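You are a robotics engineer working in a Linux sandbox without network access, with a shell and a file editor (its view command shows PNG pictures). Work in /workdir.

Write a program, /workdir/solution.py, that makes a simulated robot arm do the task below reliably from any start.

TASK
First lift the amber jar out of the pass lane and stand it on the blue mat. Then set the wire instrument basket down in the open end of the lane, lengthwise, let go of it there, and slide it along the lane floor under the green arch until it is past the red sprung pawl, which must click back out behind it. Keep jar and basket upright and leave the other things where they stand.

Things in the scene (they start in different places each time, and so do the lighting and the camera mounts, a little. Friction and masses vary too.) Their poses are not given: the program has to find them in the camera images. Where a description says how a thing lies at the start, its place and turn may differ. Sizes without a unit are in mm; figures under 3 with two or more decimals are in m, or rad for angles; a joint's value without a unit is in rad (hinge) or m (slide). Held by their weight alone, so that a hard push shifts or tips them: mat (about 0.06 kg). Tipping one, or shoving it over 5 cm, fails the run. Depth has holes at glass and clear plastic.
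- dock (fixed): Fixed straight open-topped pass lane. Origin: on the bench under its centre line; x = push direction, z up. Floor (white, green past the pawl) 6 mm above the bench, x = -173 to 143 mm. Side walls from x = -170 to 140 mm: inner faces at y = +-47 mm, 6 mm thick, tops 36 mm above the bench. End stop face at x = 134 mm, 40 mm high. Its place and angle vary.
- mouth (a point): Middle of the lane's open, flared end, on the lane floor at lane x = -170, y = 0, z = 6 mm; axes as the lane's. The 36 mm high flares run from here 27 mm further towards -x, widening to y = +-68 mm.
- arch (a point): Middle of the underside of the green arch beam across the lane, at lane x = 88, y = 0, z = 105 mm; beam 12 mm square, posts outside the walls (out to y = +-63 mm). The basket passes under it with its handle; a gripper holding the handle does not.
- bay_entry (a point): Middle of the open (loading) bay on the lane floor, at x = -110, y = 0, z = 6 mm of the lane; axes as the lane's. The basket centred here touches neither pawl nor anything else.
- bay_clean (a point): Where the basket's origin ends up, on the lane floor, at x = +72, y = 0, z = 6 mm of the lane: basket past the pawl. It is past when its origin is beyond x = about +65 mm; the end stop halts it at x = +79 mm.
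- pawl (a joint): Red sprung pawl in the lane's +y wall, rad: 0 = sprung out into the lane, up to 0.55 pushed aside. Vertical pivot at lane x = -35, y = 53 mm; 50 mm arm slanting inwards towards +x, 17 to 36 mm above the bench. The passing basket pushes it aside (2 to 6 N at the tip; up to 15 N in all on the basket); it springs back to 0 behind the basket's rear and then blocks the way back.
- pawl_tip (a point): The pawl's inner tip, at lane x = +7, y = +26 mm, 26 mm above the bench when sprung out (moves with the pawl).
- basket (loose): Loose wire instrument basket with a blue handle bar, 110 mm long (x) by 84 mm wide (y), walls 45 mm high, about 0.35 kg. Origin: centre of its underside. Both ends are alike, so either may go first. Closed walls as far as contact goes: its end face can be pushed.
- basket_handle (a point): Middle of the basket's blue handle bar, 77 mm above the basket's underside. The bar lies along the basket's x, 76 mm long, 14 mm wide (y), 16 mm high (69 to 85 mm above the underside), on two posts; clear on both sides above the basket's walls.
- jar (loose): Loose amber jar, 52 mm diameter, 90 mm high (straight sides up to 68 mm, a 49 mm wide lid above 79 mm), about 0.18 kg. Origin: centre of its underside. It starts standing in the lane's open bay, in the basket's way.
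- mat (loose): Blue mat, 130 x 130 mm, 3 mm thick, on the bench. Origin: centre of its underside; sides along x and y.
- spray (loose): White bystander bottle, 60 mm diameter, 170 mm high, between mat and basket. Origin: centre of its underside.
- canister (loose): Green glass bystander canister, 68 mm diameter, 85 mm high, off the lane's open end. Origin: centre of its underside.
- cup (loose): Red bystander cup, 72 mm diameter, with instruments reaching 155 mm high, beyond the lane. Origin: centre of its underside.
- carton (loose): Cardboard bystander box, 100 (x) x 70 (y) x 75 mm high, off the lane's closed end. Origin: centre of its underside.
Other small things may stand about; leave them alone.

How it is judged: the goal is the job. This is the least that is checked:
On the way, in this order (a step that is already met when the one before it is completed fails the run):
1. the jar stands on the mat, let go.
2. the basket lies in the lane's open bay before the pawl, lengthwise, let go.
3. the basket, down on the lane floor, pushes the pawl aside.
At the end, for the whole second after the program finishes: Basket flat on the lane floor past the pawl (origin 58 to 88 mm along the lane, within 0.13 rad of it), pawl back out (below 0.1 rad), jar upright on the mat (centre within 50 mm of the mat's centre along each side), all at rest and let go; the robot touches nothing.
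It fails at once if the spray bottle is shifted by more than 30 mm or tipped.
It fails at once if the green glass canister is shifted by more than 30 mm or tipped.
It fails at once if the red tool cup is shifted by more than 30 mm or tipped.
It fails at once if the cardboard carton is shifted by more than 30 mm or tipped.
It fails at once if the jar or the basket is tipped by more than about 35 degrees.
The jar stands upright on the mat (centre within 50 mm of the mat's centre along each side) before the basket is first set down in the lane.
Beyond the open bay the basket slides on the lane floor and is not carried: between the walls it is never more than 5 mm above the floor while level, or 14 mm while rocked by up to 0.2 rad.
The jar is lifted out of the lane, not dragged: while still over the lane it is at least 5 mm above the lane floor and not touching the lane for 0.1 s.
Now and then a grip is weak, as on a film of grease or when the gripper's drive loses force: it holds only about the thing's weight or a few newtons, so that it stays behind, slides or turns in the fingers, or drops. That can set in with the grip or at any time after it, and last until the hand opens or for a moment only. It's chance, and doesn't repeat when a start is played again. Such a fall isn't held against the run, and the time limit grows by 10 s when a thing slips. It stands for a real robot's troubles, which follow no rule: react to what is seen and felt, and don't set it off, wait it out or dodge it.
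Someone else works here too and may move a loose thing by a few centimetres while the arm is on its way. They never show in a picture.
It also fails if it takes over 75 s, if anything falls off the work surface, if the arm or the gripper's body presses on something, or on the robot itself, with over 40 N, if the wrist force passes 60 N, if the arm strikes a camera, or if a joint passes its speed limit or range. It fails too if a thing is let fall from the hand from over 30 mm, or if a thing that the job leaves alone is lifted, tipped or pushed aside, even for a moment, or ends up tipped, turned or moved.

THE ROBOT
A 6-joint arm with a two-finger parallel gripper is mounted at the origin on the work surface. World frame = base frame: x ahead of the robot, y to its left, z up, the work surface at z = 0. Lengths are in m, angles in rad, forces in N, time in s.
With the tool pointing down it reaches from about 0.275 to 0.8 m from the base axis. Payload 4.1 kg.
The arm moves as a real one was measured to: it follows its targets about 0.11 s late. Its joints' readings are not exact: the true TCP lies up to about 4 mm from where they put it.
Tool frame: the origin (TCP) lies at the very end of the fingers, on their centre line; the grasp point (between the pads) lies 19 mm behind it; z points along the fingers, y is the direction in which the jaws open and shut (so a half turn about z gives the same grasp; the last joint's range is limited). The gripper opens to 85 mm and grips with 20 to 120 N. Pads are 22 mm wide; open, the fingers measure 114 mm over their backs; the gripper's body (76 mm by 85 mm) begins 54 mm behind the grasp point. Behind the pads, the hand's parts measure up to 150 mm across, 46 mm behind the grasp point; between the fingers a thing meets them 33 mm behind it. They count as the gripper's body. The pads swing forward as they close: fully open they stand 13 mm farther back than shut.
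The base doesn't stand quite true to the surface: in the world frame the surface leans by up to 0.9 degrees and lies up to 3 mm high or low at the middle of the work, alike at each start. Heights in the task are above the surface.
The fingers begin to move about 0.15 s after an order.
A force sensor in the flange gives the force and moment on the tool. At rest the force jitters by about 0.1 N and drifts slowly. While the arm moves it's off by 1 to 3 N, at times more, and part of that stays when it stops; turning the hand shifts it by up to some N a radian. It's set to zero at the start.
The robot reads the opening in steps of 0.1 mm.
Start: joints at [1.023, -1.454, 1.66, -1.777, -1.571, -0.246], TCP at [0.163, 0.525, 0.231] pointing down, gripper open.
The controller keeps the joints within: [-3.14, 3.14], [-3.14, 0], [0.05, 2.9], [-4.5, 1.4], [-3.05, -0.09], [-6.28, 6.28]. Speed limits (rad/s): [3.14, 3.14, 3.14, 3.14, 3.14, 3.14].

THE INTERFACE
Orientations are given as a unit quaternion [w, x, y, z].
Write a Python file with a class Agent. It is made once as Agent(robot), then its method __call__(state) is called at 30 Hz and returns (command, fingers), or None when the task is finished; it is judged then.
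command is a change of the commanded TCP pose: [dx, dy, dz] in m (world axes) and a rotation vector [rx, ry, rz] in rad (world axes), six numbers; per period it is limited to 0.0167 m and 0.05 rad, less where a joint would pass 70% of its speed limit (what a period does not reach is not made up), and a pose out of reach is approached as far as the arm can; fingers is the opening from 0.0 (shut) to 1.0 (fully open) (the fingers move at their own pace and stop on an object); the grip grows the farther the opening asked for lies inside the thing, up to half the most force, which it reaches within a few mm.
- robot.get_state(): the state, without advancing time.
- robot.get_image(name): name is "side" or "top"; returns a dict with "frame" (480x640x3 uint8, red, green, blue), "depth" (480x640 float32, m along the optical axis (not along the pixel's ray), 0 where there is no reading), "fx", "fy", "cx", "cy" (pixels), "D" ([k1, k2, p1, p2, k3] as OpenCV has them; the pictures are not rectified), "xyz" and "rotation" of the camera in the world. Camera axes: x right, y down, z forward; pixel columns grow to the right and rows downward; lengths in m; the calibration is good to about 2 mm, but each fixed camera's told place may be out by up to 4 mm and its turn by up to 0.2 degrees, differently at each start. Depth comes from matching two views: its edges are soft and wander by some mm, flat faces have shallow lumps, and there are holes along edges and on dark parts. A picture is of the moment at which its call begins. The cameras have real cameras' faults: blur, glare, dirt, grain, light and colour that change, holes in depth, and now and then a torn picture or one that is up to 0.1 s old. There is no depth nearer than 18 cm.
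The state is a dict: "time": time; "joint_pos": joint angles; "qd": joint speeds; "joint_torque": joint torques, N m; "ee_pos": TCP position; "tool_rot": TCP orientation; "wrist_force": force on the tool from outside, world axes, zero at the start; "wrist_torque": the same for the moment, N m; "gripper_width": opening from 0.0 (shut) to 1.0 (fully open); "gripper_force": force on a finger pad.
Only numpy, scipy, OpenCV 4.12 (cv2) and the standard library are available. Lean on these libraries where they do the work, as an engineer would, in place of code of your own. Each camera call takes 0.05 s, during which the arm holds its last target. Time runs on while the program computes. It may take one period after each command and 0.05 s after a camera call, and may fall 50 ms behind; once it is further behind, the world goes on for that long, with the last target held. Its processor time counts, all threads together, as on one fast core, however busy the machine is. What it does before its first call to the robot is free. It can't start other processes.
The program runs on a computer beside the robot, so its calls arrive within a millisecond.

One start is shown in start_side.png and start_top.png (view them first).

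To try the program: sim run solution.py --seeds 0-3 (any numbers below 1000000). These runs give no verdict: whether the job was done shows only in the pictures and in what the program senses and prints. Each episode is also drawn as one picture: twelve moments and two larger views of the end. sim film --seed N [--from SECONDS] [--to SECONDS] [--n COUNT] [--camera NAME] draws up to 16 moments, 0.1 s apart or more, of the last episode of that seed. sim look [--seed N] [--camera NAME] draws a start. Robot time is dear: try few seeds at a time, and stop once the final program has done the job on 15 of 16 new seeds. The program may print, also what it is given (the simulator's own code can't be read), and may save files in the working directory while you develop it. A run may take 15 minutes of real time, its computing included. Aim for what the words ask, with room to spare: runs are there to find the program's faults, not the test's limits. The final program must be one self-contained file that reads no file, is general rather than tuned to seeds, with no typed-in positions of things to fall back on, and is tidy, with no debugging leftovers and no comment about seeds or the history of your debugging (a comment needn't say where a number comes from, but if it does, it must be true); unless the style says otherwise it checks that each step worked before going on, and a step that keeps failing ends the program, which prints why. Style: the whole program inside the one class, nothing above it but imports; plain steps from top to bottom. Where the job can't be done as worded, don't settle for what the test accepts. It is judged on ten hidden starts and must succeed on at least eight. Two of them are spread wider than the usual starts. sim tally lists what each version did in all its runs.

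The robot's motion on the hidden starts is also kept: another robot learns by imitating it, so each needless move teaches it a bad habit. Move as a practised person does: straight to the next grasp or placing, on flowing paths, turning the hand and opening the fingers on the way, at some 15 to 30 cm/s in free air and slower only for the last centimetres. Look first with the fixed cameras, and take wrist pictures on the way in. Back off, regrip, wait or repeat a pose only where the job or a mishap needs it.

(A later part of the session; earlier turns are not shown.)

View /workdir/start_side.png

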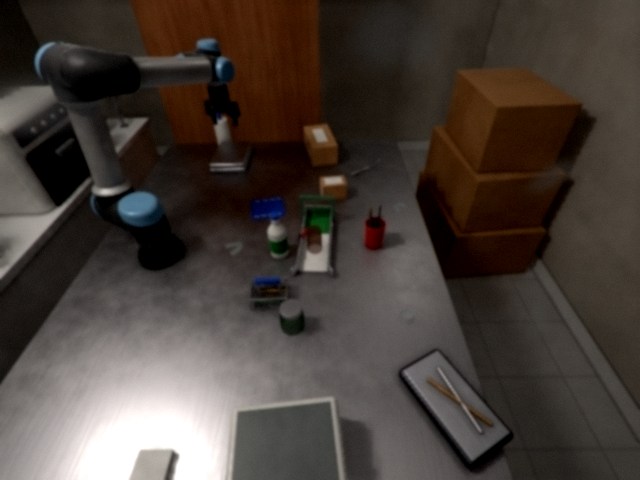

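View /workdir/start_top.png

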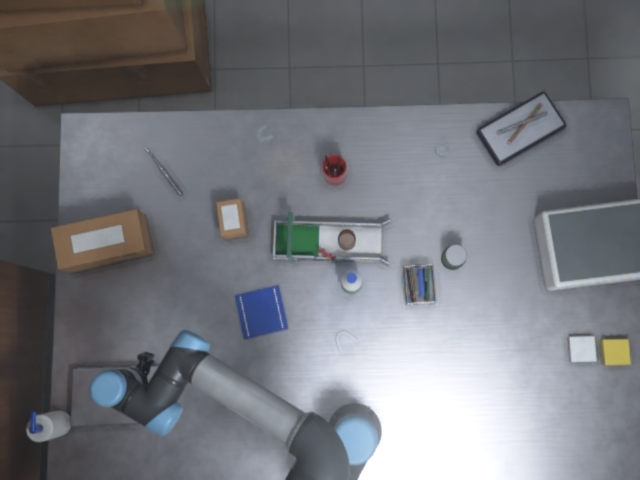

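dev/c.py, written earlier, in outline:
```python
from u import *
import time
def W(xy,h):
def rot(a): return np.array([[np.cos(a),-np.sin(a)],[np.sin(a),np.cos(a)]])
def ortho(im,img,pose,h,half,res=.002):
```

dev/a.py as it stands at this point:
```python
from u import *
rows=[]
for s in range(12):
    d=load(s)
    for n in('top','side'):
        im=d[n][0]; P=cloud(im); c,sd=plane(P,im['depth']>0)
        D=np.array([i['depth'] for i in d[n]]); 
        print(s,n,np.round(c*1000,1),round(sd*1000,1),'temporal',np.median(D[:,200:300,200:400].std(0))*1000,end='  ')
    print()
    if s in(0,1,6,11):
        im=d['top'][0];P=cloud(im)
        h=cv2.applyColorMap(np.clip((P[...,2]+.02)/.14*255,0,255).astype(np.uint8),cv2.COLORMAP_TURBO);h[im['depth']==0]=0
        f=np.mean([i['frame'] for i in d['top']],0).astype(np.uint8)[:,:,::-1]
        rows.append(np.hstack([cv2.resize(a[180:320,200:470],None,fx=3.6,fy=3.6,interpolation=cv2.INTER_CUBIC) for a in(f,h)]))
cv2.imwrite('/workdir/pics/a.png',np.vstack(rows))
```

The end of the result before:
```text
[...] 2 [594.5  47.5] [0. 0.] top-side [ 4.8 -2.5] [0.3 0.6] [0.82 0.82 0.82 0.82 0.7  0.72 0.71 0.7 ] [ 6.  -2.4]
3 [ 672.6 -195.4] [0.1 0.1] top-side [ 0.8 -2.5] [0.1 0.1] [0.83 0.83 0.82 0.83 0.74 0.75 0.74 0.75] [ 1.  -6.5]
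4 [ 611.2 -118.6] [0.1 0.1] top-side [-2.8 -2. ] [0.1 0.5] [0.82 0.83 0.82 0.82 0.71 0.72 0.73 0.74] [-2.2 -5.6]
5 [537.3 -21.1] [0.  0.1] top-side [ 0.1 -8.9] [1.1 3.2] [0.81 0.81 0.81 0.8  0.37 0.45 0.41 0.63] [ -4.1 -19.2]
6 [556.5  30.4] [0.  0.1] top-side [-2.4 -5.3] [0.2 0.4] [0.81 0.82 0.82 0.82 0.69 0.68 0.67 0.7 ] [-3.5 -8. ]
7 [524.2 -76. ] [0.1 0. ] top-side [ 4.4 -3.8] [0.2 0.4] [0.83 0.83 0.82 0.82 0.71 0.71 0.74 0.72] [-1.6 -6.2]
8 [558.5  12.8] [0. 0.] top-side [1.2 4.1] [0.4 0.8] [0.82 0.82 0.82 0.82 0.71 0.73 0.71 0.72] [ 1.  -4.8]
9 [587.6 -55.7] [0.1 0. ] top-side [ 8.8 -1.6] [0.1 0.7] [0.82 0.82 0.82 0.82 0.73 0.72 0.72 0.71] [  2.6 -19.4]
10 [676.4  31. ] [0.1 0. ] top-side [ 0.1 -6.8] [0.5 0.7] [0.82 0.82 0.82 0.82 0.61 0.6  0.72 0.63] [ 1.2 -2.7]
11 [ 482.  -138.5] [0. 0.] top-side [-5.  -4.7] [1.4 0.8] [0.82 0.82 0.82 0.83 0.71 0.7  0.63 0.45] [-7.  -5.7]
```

```bash
cd /workdir; cat > dev/d.py <<'E'
from c import *
from scipy.optimize import minimize
from scipy.ndimage import map_coordinates as mc
def samp(im,img,pose,pts):
    uv=proj(im,W(pts[...,:2]@rot(pose[2]).T+pose[:2],pts[...,2]))
    return mc(img,[uv[...,1],uv[...,0]],order=1)
def seg(a,b,n=12): return np.linspace(a,b,n)/1000
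E=[];N=[]
def add(a,b):
    E.append(seg(a,b)); d=np.subtract(b,a)[:2]; d=d/np.hypot(*d); N.append([-d[1],d[0],0])
for x0,x1 in((-168,-125),(-125,-85),(-85,-42),(12,45),(45,76),(100,132)):
    for y,z in((53,0),(53,36),(47,36),(-47,6),(-47,36),(-53,36)): add((x0,y,z),(x1,y,z))
for y0,y1 in((-40,0),(0,38)):
    for x,z in((-173,6),(134,40),(140,40),(82,117),(94,117)): add((x,y0,z),(x,y1,z))
E=np.array(E);N=np.array(N)[:,None]*.0015
T=[];S=[];poses={}
for s in range(12):
    d=load(s); im=d['top'][0]
    f=np.mean([i['frame'] for i in d['top']],0).astype(np.float32)
    o,g=ortho(im,f,np.array([.55,0,0]),.006,(.25,.3))
    gr=o[...,1]-np.maximum(o[...,0],o[...,2]); b=cv2.blur(gr,(41,41)); i=np.unravel_index(b.argmax(),b.shape); G=g[i]
    m=(gr>.4*b.max())&(np.linalg.norm(g-G,axis=-1)<.1); G=g[m].mean(0)
    J=jar(im,G+[0,-.15],.12)[0]; a=np.arctan2(*(G-J)[::-1])
    L=np.log(f.mean(-1)+10)
    def pose(p): return np.r_[G+rot(a)@(p[:2]/1000)-rot(a+p[2]/150)@[.072,0],a+p[2]/150]
    def sc(p):
        P=pose(np.array(p,float)); return -np.abs((samp(im,L,P,E+N)-samp(im,L,P,E-N)).mean(1)).sum()
    best=min(((x,y,t) for x in range(-8,9,4) for y in range(-8,9,2) for t in range(-24,25,2)),key=sc)
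    r=minimize(sc,best,method='Nelder-Mead',options=dict(initial_simplex=np.r_[[best],best+np.eye(3)]))
    P=pose(r.x); poses[s]=P
    # side check
    sm=d['side'][0]; Js=max((jar(i,J,.03) for i in d['side']),key=lambda j:j[1])[0]
    C=np.concatenate([cloud(i)[i['depth']>0] for i in d['side']]); c,_=plane(cloud(sm),sm['depth']>0)
    h=C[:,2]-c[0]*(C[:,0]-.5)-c[1]*C[:,1]-c[2]; q=(C[:,:2]-(Js-J)-P[:2])@rot(P[2])
    out=[]
    for x0,x1 in((-.165,-.06),(.02,.075)):
        k=(h>.02)&(h<.045)&(q[:,0]>x0)&(q[:,0]<x1)&(abs(abs(q[:,1])-.05)<.015)
        out.append(500*(q[k&(q[:,1]>0),1].mean()+q[k&(q[:,1]<0),1].mean()))
    k=(h>.15)&(h<.18)&(q[:,1]>.05)&(q[:,1]<.35)&(abs(q[:,0])<.25)
    print(s,r.x.round(1),P.round(3),'side walls',np.round(out,1),'jar',((J-P[:2])@rot(P[2])*1000).round(),'bottle',(np.median(q[k],0)*1000).round())
    o,g=ortho(im,f,P,.036,(.22,.09),.0007); o=np.clip(o/np.percentile(o,99)*255,0,255).astype(np.uint8)[...,::-1].copy()
    S.append(o.copy())
    for y in(-53,-47,47,53):
        for x in range(-170,141,31): cv2.circle(o,(round((x+220)/.7),round((y+90)/.7)),1,(0,0,255),-1)
    T.append(o)
cv2.imwrite('/workdir/pics/a.png',np.vstack([np.hstack(T[i:i+3]) for i in range(0,12,3)]+[cv2.resize(np.mean(S,0).astype(np.uint8),None,fx=3,fy=3)]))
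pickle.dump(poses,open('/workdir/data/poses.p','wb'))
E
python3 dev/d.py
```

View /workdir/pics/a.png

```text
0 [19.1  7.6  4.5] [0.599 0.026 1.325] side walls [-0.9  0.6] jar [-73.  -3.] bottle [-54. 188.]
1 [0.3 5.9 4.8] [ 0.611 -0.02   1.767] side walls [-2.  -2.7] jar [-100.   -0.] bottle [ 83. 166.]
2 [0.4 2.7 8.2] [0.611 0.104 1.36 ] side walls [-1.3  4.2] jar [-59.   4.] bottle [-108.  150.]
3 [ 0.7  3.3 -2.6] [ 0.666 -0.068  1.571] side walls [-4.3 -2.6] jar [-127.   -7.] bottle [ 94. 283.]
4 [-1.6  0.4  5.9] [ 0.634 -0.041  1.356] side walls [5.3 5.7] jar [-81.   6.] bottle [-19. 212.]
5 [ 3.2  3.4 -0.1] [0.55  0.108 1.449] side walls [-3. -0.] jar [-130.   -3.] bottle [-158.  113.]
6 [-1.2  3.5  7.2] [0.562 0.075 1.498] side walls [-1.3 -2.6] jar [-45.   2.] bottle [-75. 117.]
7 [-1.2  2.4 11.9] [0.547 0.011 1.427] side walls [ 0.9 -0.3] jar [-89.  10.] bottle [  8. 122.]
8 [-0.5  4.2 -0.4] [0.541 0.123 1.686] side walls [-0.9 -0.5] jar [-112.   -5.] bottle [-146.  141.]
9 [ 1.   3.5 -5.4] [ 0.576 -0.02   1.682] side walls [-0.2  1.5] jar [-37.  -7.] bottle [  2. 119.]
10 [ 0.   4.8 -8.5] [0.674 0.082 1.385] side walls [-1.4 -4.2] jar [-50. -12.] bottle [-120.  231.]
11 [-3.1  5.8 -2.9] [ 0.496 -0.043  1.334] side walls [-2.1 -2.9] jar [-96.  -9.] bottle [ -6. 111.]
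```

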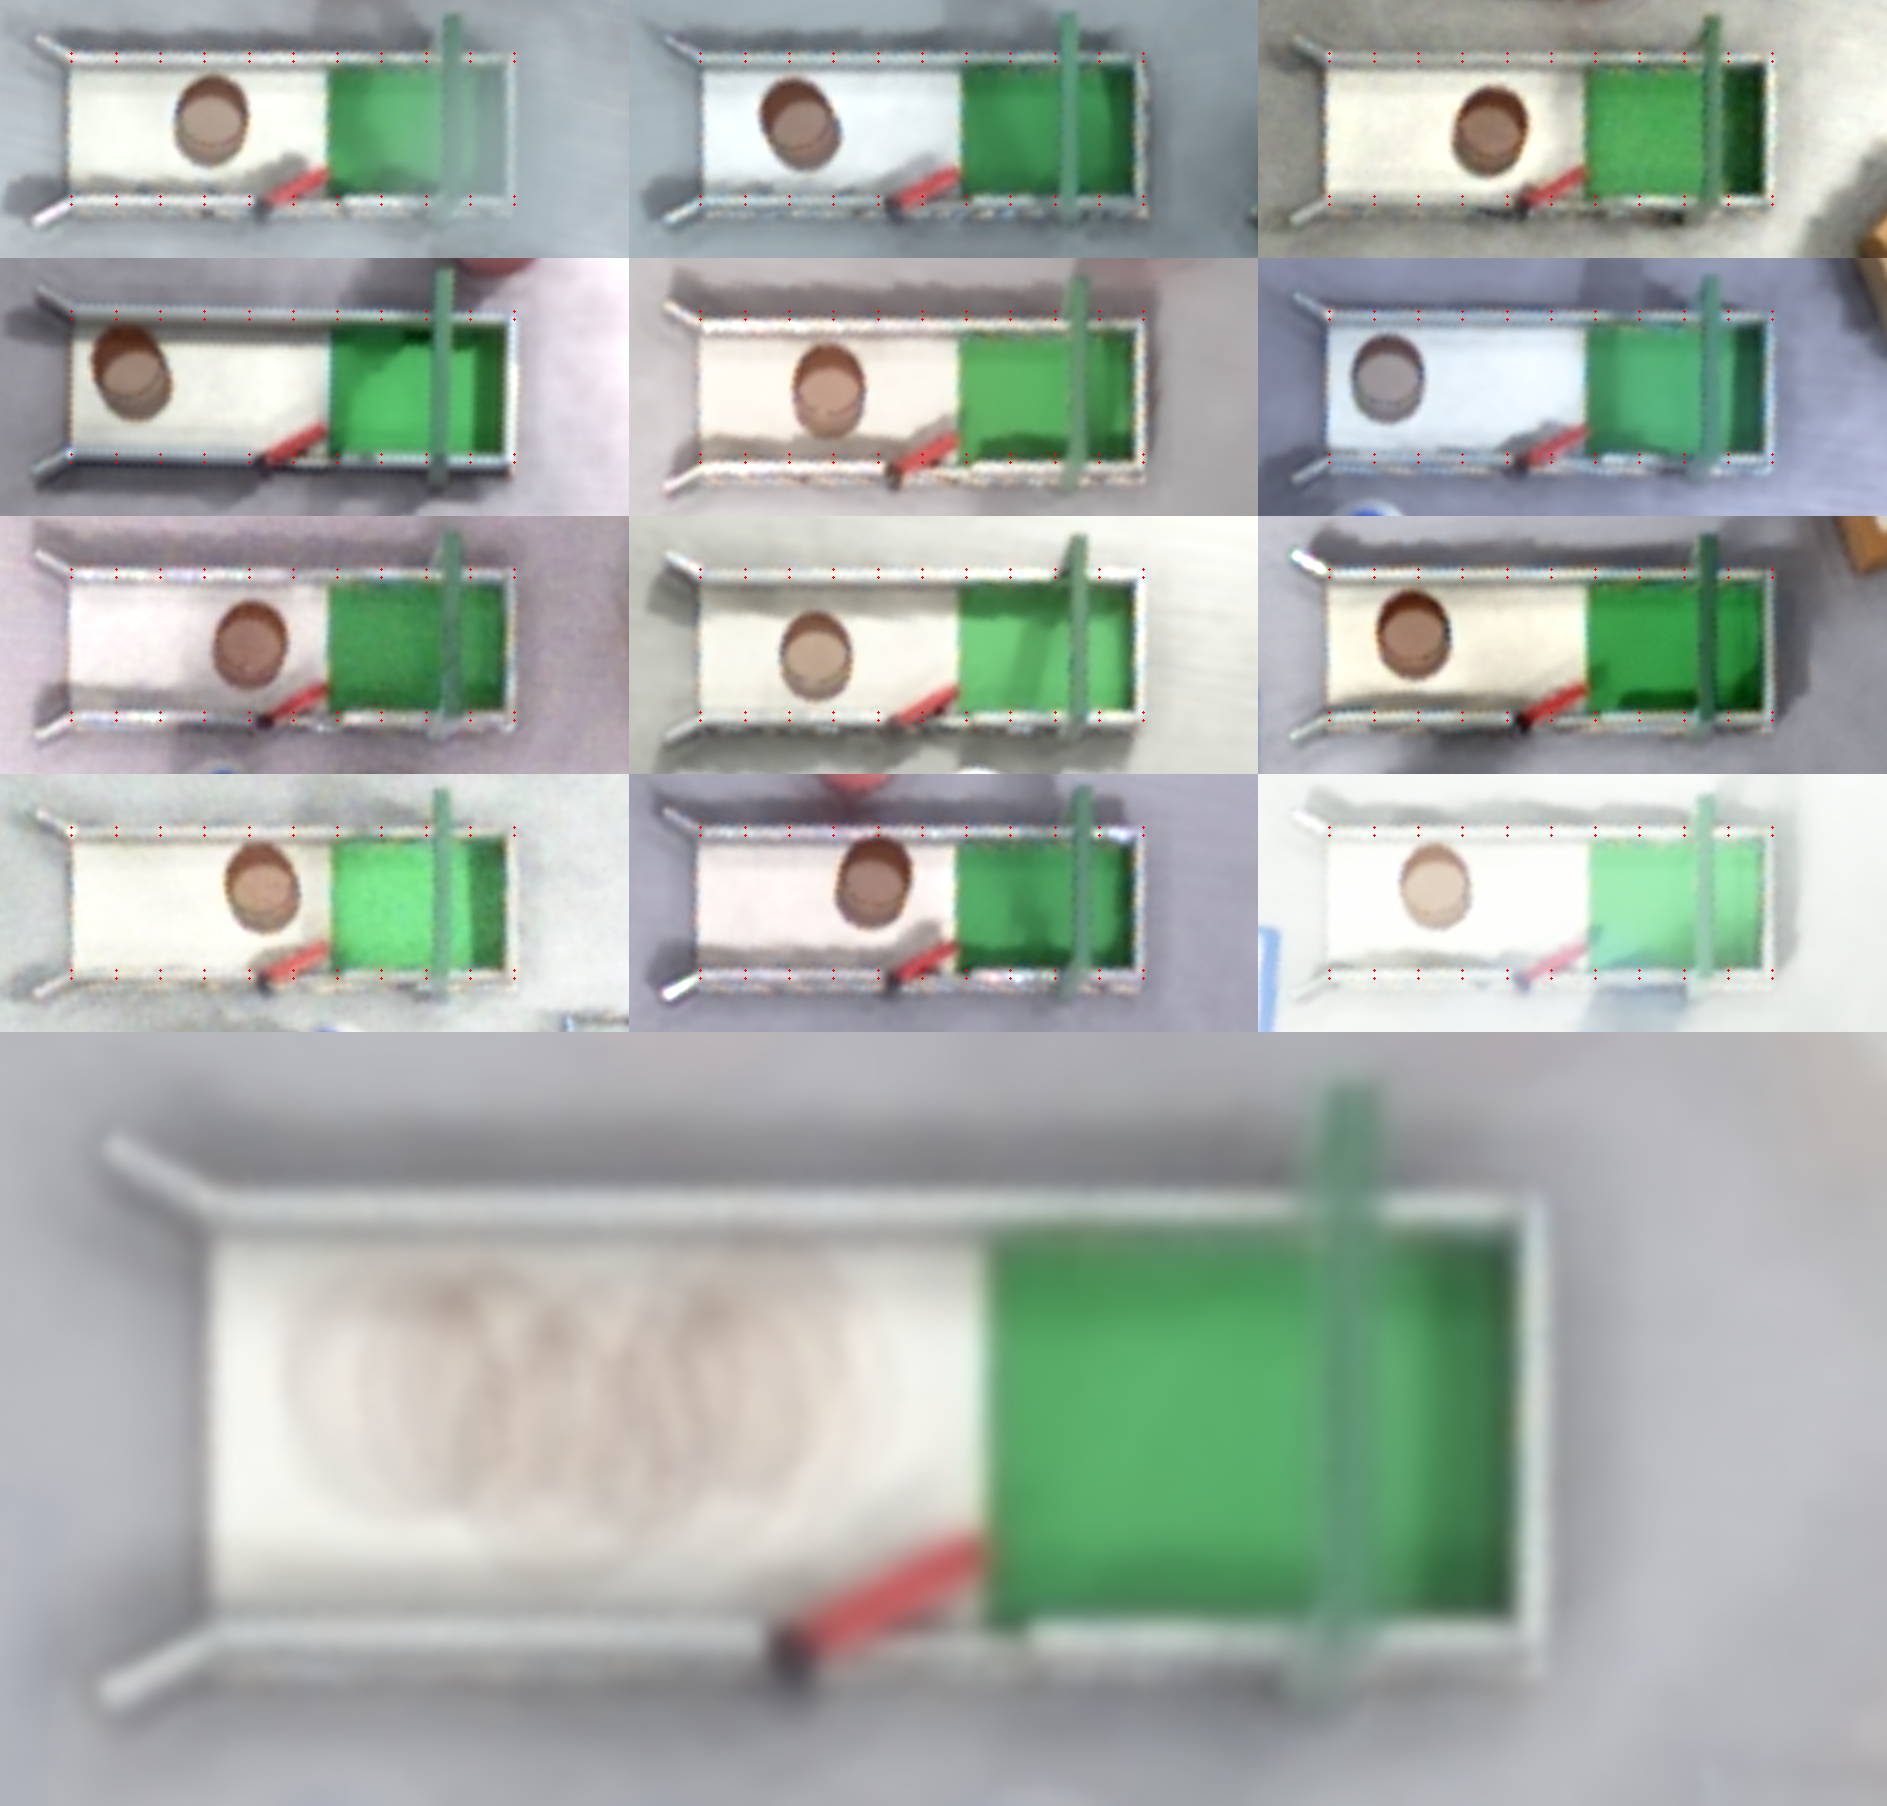

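```bash
cd /workdir; time (for s in $(seq 100 129); do sim look --seed $s --camera top >/dev/null; done); ls pics | head -8
python3 - <<'E'
import cv2,numpy as np,glob
f=sorted(glob.glob('/workdir/pics/look_1??*.png'))
t=[cv2.imread(x)[120:370,170:510] for x in f]
t=[cv2.putText(a.copy(),str(100+i),(5,20),0,.6,(0,0,255),2) for i,a in enumerate(t)]
cv2.imwrite('/workdir/pics/a.png',np.vstack([np.hstack(t[i:i+5]) for i in range(0,30,5)]))
E
```

View /workdir/pics/a.png

```text
a.png
b.png
look_1.png
look_10.png
look_11.png
look_12.png
look_13.png
look_14.png

real	1m55.018s
user	0m1.033s
sys	0m0.267s
Traceback (most recent call last):
  File "<stdin>", line 5, in <module>
ValueError: need at least one array to concatenate
```

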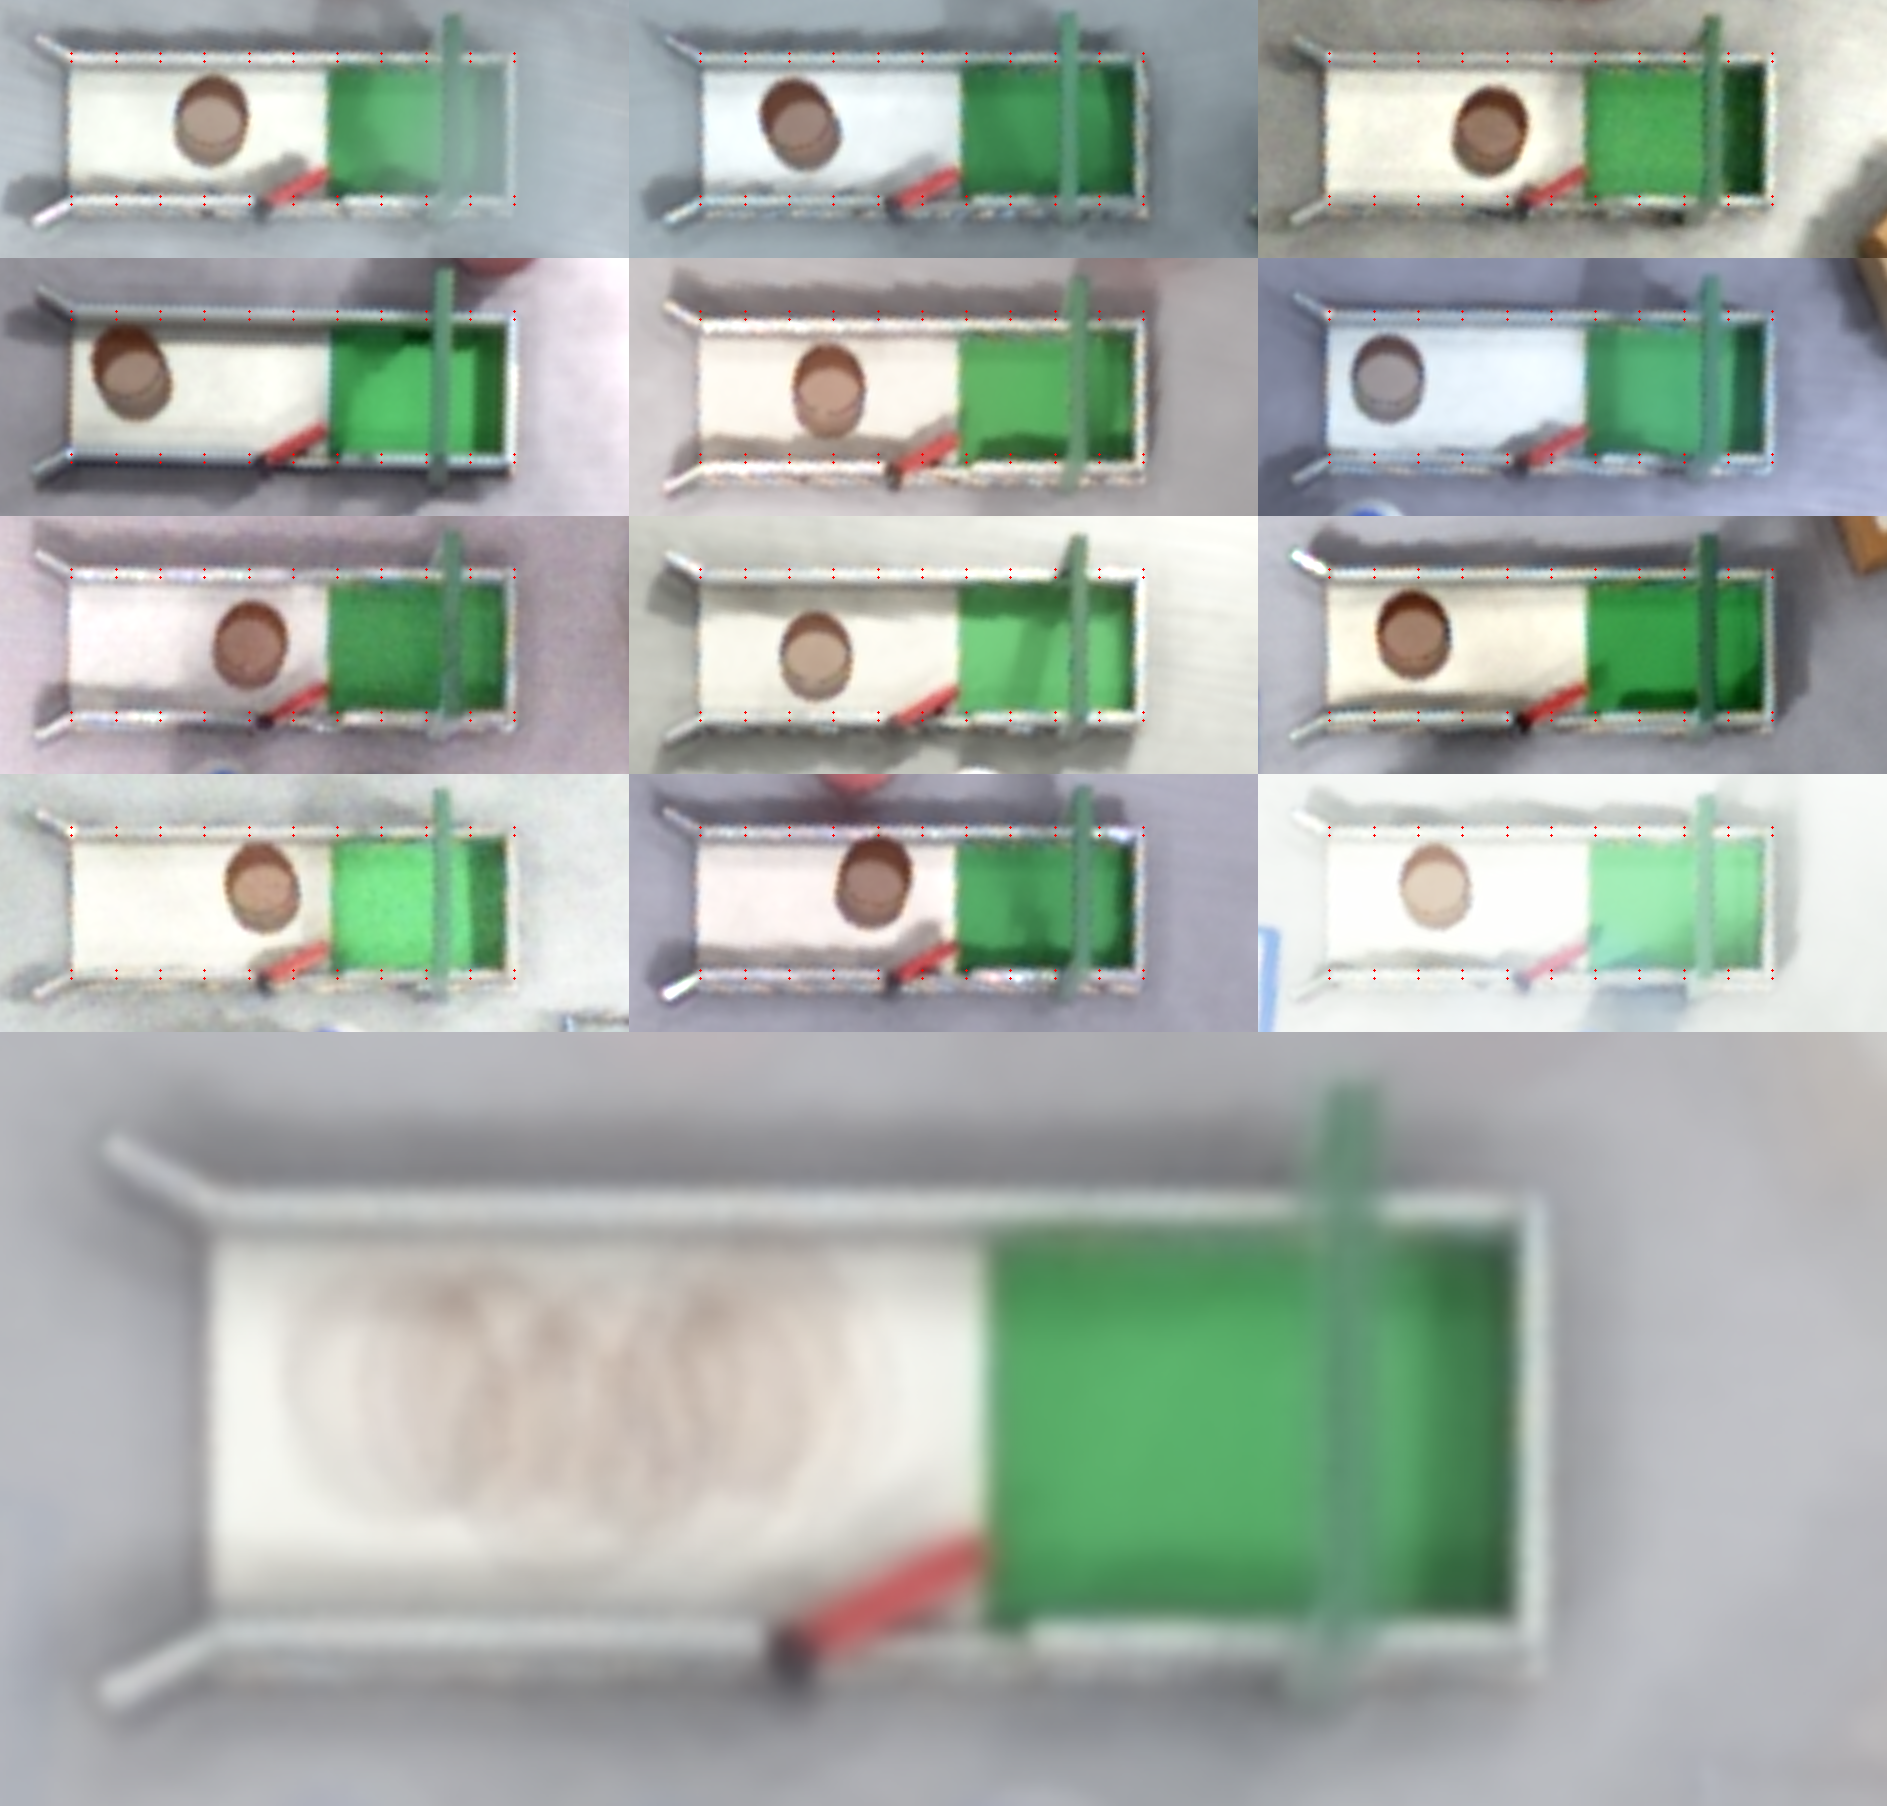

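```bash
cd /workdir; python3 - <<'E'
import cv2,numpy as np,glob
t=[cv2.imread(f'/workdir/pics/look_{i}.png')[120:370,170:510] for i in range(2,32)]
t=[cv2.putText(a.copy(),str(100+i),(5,20),0,.6,(0,0,255),2) for i,a in enumerate(t)]
cv2.imwrite('/workdir/pics/a.png',np.vstack([np.hstack(t[i:i+5]) for i in range(0,30,5)]))
E
```

View /workdir/pics/a.png

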